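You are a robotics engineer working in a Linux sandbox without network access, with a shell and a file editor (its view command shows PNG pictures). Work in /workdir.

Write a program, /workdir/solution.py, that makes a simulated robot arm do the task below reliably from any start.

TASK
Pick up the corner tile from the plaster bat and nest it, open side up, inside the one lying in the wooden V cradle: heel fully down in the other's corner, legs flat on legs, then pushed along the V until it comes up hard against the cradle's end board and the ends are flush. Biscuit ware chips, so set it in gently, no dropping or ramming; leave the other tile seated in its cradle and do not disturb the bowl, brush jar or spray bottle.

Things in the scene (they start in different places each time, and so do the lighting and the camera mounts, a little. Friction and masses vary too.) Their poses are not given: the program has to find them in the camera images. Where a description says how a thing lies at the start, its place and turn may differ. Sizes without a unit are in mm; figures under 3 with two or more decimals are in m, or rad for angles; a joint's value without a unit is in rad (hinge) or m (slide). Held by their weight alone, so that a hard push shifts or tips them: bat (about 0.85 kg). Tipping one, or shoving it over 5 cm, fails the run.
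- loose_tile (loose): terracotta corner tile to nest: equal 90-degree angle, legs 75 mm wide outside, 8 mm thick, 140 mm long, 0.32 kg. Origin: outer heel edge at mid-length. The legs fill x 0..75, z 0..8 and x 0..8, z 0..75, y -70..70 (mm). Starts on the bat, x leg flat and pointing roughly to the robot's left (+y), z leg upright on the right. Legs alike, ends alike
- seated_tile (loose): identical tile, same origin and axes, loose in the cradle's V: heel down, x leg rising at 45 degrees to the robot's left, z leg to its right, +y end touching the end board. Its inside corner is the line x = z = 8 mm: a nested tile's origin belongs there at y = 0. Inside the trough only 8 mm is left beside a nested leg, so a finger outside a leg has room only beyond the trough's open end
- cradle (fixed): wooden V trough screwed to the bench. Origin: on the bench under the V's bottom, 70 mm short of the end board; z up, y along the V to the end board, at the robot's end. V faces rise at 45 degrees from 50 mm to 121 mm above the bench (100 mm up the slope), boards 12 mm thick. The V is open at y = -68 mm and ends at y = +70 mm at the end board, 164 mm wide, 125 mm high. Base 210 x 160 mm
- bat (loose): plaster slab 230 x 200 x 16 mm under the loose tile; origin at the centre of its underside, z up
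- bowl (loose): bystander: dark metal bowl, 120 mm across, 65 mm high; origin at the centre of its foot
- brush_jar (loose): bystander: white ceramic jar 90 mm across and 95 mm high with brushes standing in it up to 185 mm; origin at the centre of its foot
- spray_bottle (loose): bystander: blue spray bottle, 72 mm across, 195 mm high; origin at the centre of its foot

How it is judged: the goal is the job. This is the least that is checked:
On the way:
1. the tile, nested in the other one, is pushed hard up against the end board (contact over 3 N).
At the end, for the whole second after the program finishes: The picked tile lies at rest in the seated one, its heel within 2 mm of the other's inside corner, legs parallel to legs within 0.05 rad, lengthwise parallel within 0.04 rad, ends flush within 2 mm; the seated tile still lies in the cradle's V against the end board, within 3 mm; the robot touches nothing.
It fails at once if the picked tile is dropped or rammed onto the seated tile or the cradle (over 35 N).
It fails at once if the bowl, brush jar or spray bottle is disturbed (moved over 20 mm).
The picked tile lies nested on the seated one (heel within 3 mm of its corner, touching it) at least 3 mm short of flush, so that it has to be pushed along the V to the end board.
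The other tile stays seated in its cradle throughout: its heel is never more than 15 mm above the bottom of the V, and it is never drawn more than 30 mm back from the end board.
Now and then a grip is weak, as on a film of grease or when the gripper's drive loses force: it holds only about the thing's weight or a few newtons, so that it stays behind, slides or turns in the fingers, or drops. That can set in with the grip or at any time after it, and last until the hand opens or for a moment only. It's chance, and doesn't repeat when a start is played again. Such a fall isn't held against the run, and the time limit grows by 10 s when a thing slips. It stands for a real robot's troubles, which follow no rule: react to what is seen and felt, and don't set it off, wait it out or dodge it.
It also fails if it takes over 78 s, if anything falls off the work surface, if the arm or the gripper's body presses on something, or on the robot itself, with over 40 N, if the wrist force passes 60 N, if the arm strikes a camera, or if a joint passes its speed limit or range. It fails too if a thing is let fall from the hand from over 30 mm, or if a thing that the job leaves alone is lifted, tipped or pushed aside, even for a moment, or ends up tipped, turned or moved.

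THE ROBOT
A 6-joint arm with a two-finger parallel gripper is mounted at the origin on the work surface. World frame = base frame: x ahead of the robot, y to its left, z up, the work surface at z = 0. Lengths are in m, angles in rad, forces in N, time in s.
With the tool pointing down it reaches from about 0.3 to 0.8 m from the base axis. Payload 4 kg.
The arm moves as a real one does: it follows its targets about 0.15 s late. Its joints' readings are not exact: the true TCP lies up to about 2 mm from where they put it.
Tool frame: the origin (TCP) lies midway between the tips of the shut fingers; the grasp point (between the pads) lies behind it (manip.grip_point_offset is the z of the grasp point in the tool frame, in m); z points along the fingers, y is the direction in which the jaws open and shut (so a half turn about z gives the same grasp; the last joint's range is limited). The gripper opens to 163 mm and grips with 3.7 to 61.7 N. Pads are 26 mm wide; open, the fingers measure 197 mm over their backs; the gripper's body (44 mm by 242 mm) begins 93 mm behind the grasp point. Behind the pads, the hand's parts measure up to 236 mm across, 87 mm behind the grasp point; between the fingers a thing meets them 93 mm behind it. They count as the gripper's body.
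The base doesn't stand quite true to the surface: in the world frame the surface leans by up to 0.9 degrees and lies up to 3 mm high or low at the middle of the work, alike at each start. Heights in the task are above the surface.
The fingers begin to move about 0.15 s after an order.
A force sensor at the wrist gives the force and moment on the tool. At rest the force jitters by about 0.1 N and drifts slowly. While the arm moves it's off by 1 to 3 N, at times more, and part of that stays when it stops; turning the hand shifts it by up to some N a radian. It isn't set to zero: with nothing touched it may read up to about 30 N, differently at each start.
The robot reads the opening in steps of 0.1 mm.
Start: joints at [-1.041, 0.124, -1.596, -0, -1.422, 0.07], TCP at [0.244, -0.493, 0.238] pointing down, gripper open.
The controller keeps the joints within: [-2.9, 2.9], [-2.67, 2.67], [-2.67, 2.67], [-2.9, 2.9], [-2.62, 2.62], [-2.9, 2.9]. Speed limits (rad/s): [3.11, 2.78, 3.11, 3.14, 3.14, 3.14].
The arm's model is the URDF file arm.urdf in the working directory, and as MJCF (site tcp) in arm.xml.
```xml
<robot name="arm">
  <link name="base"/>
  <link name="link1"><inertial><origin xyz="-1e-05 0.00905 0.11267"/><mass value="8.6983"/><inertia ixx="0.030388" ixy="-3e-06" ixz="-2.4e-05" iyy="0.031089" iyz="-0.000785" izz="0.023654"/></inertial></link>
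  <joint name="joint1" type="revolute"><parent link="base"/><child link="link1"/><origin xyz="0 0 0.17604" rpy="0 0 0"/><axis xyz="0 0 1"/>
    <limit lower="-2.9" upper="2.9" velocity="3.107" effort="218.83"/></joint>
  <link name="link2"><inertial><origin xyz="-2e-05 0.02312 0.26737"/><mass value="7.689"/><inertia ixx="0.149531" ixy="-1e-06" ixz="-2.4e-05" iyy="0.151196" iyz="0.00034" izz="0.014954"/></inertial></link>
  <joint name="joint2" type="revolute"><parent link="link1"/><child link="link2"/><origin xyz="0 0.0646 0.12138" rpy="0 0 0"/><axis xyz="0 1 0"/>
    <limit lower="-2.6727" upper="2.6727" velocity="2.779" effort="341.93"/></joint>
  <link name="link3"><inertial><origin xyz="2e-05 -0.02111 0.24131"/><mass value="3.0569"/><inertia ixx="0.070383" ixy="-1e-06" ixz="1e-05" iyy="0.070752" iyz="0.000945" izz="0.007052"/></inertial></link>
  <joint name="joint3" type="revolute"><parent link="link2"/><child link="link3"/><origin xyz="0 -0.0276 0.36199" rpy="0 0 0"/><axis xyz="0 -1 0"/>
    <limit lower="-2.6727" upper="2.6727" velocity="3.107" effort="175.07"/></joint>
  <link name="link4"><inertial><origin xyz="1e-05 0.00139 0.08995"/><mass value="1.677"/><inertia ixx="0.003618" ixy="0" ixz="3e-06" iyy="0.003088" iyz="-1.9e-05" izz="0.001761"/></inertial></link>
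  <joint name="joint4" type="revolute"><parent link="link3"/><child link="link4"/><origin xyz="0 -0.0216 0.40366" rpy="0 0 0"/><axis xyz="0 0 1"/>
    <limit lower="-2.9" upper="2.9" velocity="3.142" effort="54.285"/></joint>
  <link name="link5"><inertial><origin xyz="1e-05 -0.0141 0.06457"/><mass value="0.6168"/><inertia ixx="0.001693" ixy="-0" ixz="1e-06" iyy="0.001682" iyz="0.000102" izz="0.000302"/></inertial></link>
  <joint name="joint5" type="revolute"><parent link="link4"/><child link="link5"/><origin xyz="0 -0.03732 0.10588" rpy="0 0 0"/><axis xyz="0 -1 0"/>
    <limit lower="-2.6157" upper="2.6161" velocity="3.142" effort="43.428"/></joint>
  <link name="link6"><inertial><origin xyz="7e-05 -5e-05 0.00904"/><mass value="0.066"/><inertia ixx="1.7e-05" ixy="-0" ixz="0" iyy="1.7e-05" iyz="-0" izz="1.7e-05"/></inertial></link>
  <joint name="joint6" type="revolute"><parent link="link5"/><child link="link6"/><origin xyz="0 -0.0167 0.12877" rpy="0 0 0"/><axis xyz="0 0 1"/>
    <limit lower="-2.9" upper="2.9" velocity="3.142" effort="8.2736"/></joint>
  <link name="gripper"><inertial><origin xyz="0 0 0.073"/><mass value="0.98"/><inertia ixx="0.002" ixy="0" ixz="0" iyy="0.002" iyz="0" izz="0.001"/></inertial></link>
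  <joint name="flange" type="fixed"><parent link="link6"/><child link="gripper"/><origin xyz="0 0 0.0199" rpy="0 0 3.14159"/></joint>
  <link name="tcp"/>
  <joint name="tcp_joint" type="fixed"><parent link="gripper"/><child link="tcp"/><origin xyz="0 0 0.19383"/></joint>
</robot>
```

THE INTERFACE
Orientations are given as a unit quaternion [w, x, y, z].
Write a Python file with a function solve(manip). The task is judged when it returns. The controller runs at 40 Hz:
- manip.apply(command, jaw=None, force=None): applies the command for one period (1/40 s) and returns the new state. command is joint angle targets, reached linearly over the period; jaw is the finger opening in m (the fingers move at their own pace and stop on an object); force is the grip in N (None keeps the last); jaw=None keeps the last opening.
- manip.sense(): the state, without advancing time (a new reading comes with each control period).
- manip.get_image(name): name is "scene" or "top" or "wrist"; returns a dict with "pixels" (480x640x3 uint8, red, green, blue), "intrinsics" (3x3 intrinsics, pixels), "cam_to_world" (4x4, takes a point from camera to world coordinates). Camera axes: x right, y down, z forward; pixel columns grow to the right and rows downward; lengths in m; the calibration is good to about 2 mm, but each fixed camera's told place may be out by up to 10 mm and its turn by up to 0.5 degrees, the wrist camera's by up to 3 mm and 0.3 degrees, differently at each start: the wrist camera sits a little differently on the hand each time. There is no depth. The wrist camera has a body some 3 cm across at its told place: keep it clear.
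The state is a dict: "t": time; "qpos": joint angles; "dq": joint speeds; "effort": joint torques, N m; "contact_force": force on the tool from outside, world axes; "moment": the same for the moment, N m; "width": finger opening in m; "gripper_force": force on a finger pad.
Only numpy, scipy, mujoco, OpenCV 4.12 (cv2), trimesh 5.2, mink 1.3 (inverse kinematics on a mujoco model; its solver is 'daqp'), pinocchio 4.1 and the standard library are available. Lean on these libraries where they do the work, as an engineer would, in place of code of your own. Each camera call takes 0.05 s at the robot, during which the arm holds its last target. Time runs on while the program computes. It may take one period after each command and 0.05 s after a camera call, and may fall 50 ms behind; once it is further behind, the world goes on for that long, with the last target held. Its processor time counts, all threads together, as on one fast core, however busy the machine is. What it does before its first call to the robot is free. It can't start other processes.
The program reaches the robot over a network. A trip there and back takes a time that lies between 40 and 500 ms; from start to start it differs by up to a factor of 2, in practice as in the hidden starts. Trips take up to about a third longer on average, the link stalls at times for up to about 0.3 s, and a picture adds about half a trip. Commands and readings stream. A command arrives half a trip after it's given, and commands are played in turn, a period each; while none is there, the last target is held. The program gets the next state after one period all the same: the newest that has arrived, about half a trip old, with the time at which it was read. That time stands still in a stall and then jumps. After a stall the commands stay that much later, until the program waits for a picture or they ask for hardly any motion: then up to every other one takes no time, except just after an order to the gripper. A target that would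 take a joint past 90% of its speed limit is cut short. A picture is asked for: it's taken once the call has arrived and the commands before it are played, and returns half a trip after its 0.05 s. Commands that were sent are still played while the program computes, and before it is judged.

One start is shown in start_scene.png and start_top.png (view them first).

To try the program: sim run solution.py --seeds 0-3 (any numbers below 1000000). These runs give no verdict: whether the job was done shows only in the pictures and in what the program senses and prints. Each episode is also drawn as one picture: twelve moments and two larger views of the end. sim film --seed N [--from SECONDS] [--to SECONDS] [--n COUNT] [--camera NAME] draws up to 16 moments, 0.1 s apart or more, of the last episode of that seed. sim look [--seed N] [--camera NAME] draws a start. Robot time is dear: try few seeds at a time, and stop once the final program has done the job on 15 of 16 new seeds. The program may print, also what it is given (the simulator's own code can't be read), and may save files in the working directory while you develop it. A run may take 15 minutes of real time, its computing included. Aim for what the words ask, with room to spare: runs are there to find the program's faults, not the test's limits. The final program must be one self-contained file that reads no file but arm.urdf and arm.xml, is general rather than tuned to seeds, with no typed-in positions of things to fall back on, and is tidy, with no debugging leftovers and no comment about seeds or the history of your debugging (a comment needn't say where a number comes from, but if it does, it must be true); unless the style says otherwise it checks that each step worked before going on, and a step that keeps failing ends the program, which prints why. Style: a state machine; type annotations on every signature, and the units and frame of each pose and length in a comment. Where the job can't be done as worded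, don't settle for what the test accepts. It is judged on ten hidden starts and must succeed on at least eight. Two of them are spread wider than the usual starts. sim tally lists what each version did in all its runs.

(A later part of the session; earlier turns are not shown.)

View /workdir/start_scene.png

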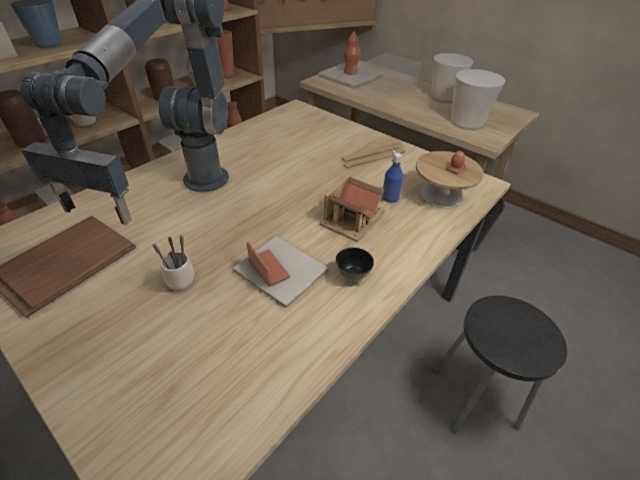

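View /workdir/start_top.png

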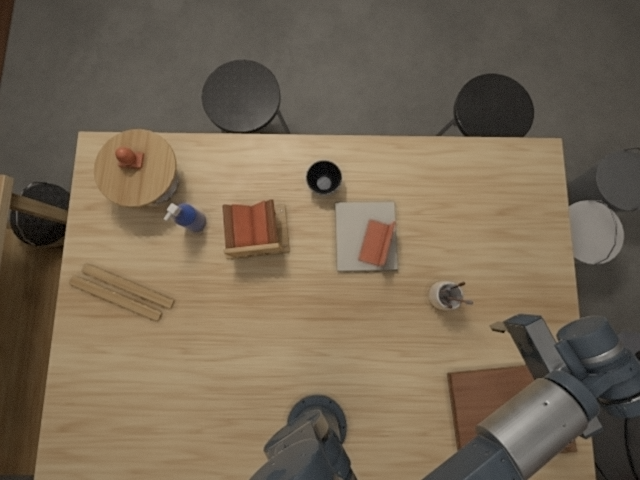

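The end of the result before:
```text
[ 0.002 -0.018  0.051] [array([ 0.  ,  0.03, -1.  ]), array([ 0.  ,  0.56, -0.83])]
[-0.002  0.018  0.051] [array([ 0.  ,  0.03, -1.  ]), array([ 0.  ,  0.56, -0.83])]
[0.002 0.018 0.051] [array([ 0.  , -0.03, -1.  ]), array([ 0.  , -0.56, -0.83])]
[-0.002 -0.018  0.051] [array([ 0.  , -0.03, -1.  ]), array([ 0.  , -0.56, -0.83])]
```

```bash
cd /workdir; r(){ echo "$1" > dev/fault.txt; echo "== $1"; sim run dev/trial.py --seeds $2 | cut -c1-170; }; r "CARRY 0.8 99 weak" 4; r "CARRY 0.6 0.3 weak" 5; r "SET_DOWN 0.4 99 weak" 7;  r "SET_DOWN 0.3 0.4 open" 8
```

```text
== CARRY 0.8 99 weak
seed 4: ran (58.07 s, 0.97 s of it while the program computed)
  peaks (forces smoothed over 0.04 s; joint_speed as a share of its limit): {'wrist_N': 12.32, 'joint_speed': 0.51}
  printed:
      3.4 s  SIGHT_CRADLE: seated tile at [0.62  0.107 0.044] m, fit 0.51
      5.5 s  SIGHT_TILE: loose tile at [ 0.563 -0.253  0.012] m, fit 0.49
      5.5 s  PICK: Grasp(end=-1, lean=0.0, camera_out=True)
      9.5 s  PICK: DBG hold [0.54, 0.55, 0.48, 0.48, 0.48] [-0.784 -0.094 -0.323] [ 0.    -0.007  0.002]
     12.1 s  CARRY: DBG hold [0.0, 0.03, 0.17, 0.21] [-10.105 -45.728 -73.711] [-0.87  -0.035  0.121]
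     12.1 s  CARRY: the tile slipped in the fingers; going to LAY_BACK
     15.2 s  LAY_BACK: DBG hold [0.0, 0.0, 0.61, 0.61, 0.61] [ -1.125 -55.876 -33.123] [-0.798  0.003  0.004]
     26.2 s  SIGHT_TILE: loose tile at [ 0.541 -0.278  0.013] m, fit 0.56
     26.2 s  PICK: Grasp(end=-1, lean=0.0, camera_out=True)
     30.3 s  PICK: DBG hold [0.57, 0.59, 0.55, 0.55, 0.55] [-1.169 -2.865 -1.748] [-0.01   0.009  0.009]
     32.5 s  CARRY: DBG hold [0.58, 0.58, 0.53, 0.51, 0.46] [-1.644 -3.228 -1.477] [-0.016  0.007  0.013]
     37.0 s  SET_DOWN: DBG z [10.979 -0.293  2.357] [-0.043 -1.586  4.392] 0.3
     41.2 s  SET_DOWN: DBG x [ 3.319 -0.28   3.511] [4.363 0.105 2.404]
     41.2 s  SET_DOWN: felt both legs
     45.3 s  INSPECT: heel 2.7 mm from the corner, 41.4 mm short of flush, 0.018 rad askew, fit 0.60
     53.6 s  PUSH: DBG 0.0008
     54.8 s  PUSH: slid at 1.5 N, stopped at 11.2 N
     56.6 s  INSPECT: heel 0.6 mm from the corner, 0.1 mm short of flush, 0.004 rad askew, fit 0.49
    dev/rec/1516994.pkl
seed 4 drawn, picture: /workdir/pics/film_16_4.png
1 run
== CARRY 0.6 0.3 weak
seed 5: ran (73.03 s, 1.04 s of it while the program computed)
  peaks (forces smoothed over 0.04 s; joint_speed as a share of its limit): {'wrist_N': 13.07, 'joint_speed': 0.42}
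  printed:
      3.2 s  SIGHT_CRADLE: seated tile at [ 0.501 -0.122  0.047] m, fit 0.72
      5.1 s  SIGHT_TILE: loose tile at [0.524 0.051 0.015] m, fit 0.59
      5.1 s  PICK: Grasp(end=-1, lean=0.0, camera_out=True)
      9.8 s  PICK: DBG hold [0.5, 0.63, 0.55, 0.56, 0.55] [-1.168  0.844 -4.364] [ 0.001 -0.005 -0.004]
     12.4 s  CARRY: DBG hold [0.0, 0.0, 0.73, 0.73, 0.73] [ -2.498 -83.505 -27.798] [-1.115  0.008  0.002]
     12.4 s  CARRY: the tile slipped in the fingers; going to LAY_BACK
     15.8 s  LAY_BACK: DBG hold [0.6, 0.61, 0.53, 0.53, 0.53] [ -2.021 -83.501 -27.253] [-1.113  0.005  0.002]
     25.4 s  SIGHT_TILE: loose tile at [0.507 0.097 0.016] m, fit 0.58
     25.4 s  PICK: Grasp(end=-1, lean=0.0, camera_out=True)
     31.8 s  PICK: the jaws didn't close firmly on the leg; going to SIGHT_TILE
     33.2 s  SIGHT_TILE: loose tile at [0.506 0.096 0.013] m, fit 0.51
     33.2 s  PICK: Grasp(end=-1, lean=0.0, camera_out=True)
     37.6 s  PICK: DBG hold [0.55, 0.59, 0.52, 0.49, 0.5] [-1.168  0.353 -2.012] [-0.    -0.004 -0.004]
     40.3 s  CARRY: DBG hold [0.63, 0.63, 0.27, 0.33, 0.4] [-1.701  0.782 -2.498] [-0.005 -0.003 -0.002]
     48.6 s  SET_DOWN: DBG z [10.934 -0.212 -3.52 ] [ 1.577  0.293 10.628] 0.35
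     54.8 s  SET_DOWN: DBG x [ 1.564 -0.222 -2.602] [8.406 1.976 1.216]
     54.8 s  SET_DOWN: felt both legs
     59.3 s  INSPECT: heel 0.5 mm from the corner, 38.8 mm short of flush, 0.005 rad askew, fit 0.70
     68.7 s  PUSH: DBG 0.0027
     69.8 s  PUSH: slid at 2.1 N, stopped at 11.1 N
     71.5 s  INSPECT: heel 0.3 mm from the corner, 0.3 mm short of flush, 0.002 rad askew, fit 0.69
    dev/rec/1522092.pkl
seed 5 drawn, picture: /workdir/pics/film_17_5.png
1 run
== SET_DOWN 0.4 99 weak
seed 7: ran (74.48 s, 1.03 s of it while the program computed)
  peaks (forces smoothed over 0.04 s; joint_speed as a share of its limit): {'wrist_N': 12.85, 'joint_speed': 0.45}
  printed:
      2.9 s  SIGHT_CRADLE: seated tile at [ 0.586 -0.256  0.049] m, fit 0.70
      5.3 s  SIGHT_TILE: loose tile at [0.451 0.14  0.014] m, fit 0.61
      5.3 s  PICK: Grasp(end=-1, lean=0.0, camera_out=True)
      9.8 s  PICK: DBG hold [0.57, 0.57, 0.53, 0.53, 0.51] [-0.056  0.137 -1.652] [-0.003 -0.006  0.003]
     12.8 s  CARRY: DBG hold [0.6, 0.6, 0.52, 0.52, 0.51] [-0.481  0.465 -2.844] [-0.004 -0.004  0.004]
     14.9 s  SET_DOWN: the tile slipped or met something on the way down; going to CARRY
     16.3 s  CARRY: DBG hold [0.01, 0.01, -0.06] [-2.719  2.569 -2.347] [-0.004 -0.004  0.002]
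     16.3 s  CARRY: the tile slipped in the fingers; going to LAY_BACK
     20.2 s  LAY_BACK: DBG hold [0.0, 0.0, 0.66, 0.53, 0.66] [ -0.893 -65.535 -33.42 ] [-0.818  0.007  0.005]
     31.5 s  SIGHT_TILE: loose tile at [0.46  0.135 0.014] m, fit 0.57
     31.5 s  PICK: Grasp(end=-1, lean=0.0, camera_out=True)
     35.9 s  PICK: DBG hold [0.64, 0.64, 0.57, 0.57, 0.58] [-0.065 -0.268 -1.776] [-0.005 -0.005  0.001]
     38.8 s  CARRY: DBG hold [0.62, 0.62, 0.54, 0.54, 0.54] [-0.414  0.038 -3.091] [-0.004 -0.004  0.003]
     48.3 s  SET_DOWN: DBG z [13.901 -0.114 -0.424] [ 0.256 -0.201  7.238] 0.4
     56.3 s  SET_DOWN: DBG x [1.269 0.022 0.652] [6.6   0.261 0.88 ]
     56.3 s  SET_DOWN: felt both legs
     61.2 s  INSPECT: heel 0.3 mm from the corner, 39.2 mm short of flush, 0.005 rad askew, fit 0.68
     70.0 s  PUSH: DBG -0.0001
     71.2 s  PUSH: slid at 2.4 N, stopped at 12.0 N
     73.0 s  INSPECT: heel 0.8 mm from the corner, 0.2 mm short of flush, 0.003 rad askew, fit 0.69
    dev/rec/1527391.pkl
seed 7 drawn, picture: /workdir/pics/film_18_7.png
1 run
== SET_DOWN 0.3 0.4 open
seed 8: stopped at 78.00 s: out of time (78.0 s, 1.73 s of it while the program computed)
  peaks (forces smoothed over 0.04 s; joint_speed as a share of its limit): {'wrist_N': 13.02, 'joint_speed': 0.69}
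  printed:
      4.1 s  SIGHT_CRADLE: seated tile at [0.517 0.278 0.046] m, fit 0.62
      6.4 s  SIGHT_TILE: loose tile at [ 0.486 -0.134  0.015] m, fit 0.60
      6.4 s  PICK: Grasp(end=-1, lean=0.0, camera_out=True)
     10.6 s  PICK: DBG hold [0.63, 0.63, 0.55, 0.55, 0.55] [ 0.269  0.027 -1.19 ] [-0.001 -0.002 -0.003]
     12.8 s  CARRY: DBG hold [0.71, 0.71, 0.63, 0.63, 0.63] [ 0.084 -0.228 -0.27 ] [ 0.     0.    -0.001]
     14.9 s  SET_DOWN: the tile slipped or met something on the way down; going to CARRY
     16.2 s  CARRY: the tile fell from the hand; going to FIND
     19.3 s  FIND: DBG 0.4858721918659649 0.18538007698773654 (0.009108343817965058, 0.06507197268067588, 0.005049709371962249) [[ 0.356 -0.591  0.724  0.607]
     [ 0.934  0.226 -0.275  0.298]
     [-0.001  0.774  0.633  0.051]
     [ 0.     0.     0.     1.   ]]
     19.3 s  FIND: the tile lies at [0.607 0.298 0.051] m, fit 0.49
     22.2 s  SIGHT_TILE: loose tile at [0.609 0.298 0.051] m, fit 0.57
     22.2 s  PICK: Grasp(end=1, lean=-0.5, camera_out=False)
     26.7 s  PICK: DBG hold [0.65, 0.65, 0.56, 0.56, 0.56] [-0.071 -0.111  0.732] [-0.    -0.005 -0.004]
     30.3 s  LAY_BACK: DBG hold [0.68, 0.68, 0.6, 0.6, 0.6] [-0.099  0.287  1.214] [-0.001 -0.002 -0.004]
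     41.6 s  SIGHT_TILE: loose tile at [ 0.44  -0.068  0.015] m, fit 0.69
     41.6 s  PICK: Grasp(end=-1, lean=0.0, camera_out=True)
     45.8 s  PICK: DBG hold [0.7, 0.7, 0.64, 0.64, 0.63] [ 0.168  0.47  -1.196] [-0.005 -0.001 -0.003]
     48.9 s  CARRY: DBG hold [0.7, 0.7, 0.62, 0.63, 0.63] [ 0.11   0.483 -0.918] [-0.002  0.001 -0.002]
     56.4 s  SET_DOWN: DBG z [13.848 -0.127  1.336] [-0.854  0.734  4.576] 0.375
     63.7 s  SET_DOWN: DBG x [ 1.966 -0.176  2.314] [5.937 1.243 1.302]
     63.7 s  SET_DOWN: felt both legs
     67.8 s  INSPECT: heel 0.9 mm from the corner, 38.3 mm short of flush, 0.008 rad askew, fit 0.68
     76.1 s  PUSH: DBG -0.0009
     77.2 s  PUSH: slid at 2.0 N, stopped at 11.6 N
    dev/rec/1532820.pkl
seed 8 drawn, picture: /workdir/pics/film_19_8.png
1 run
```

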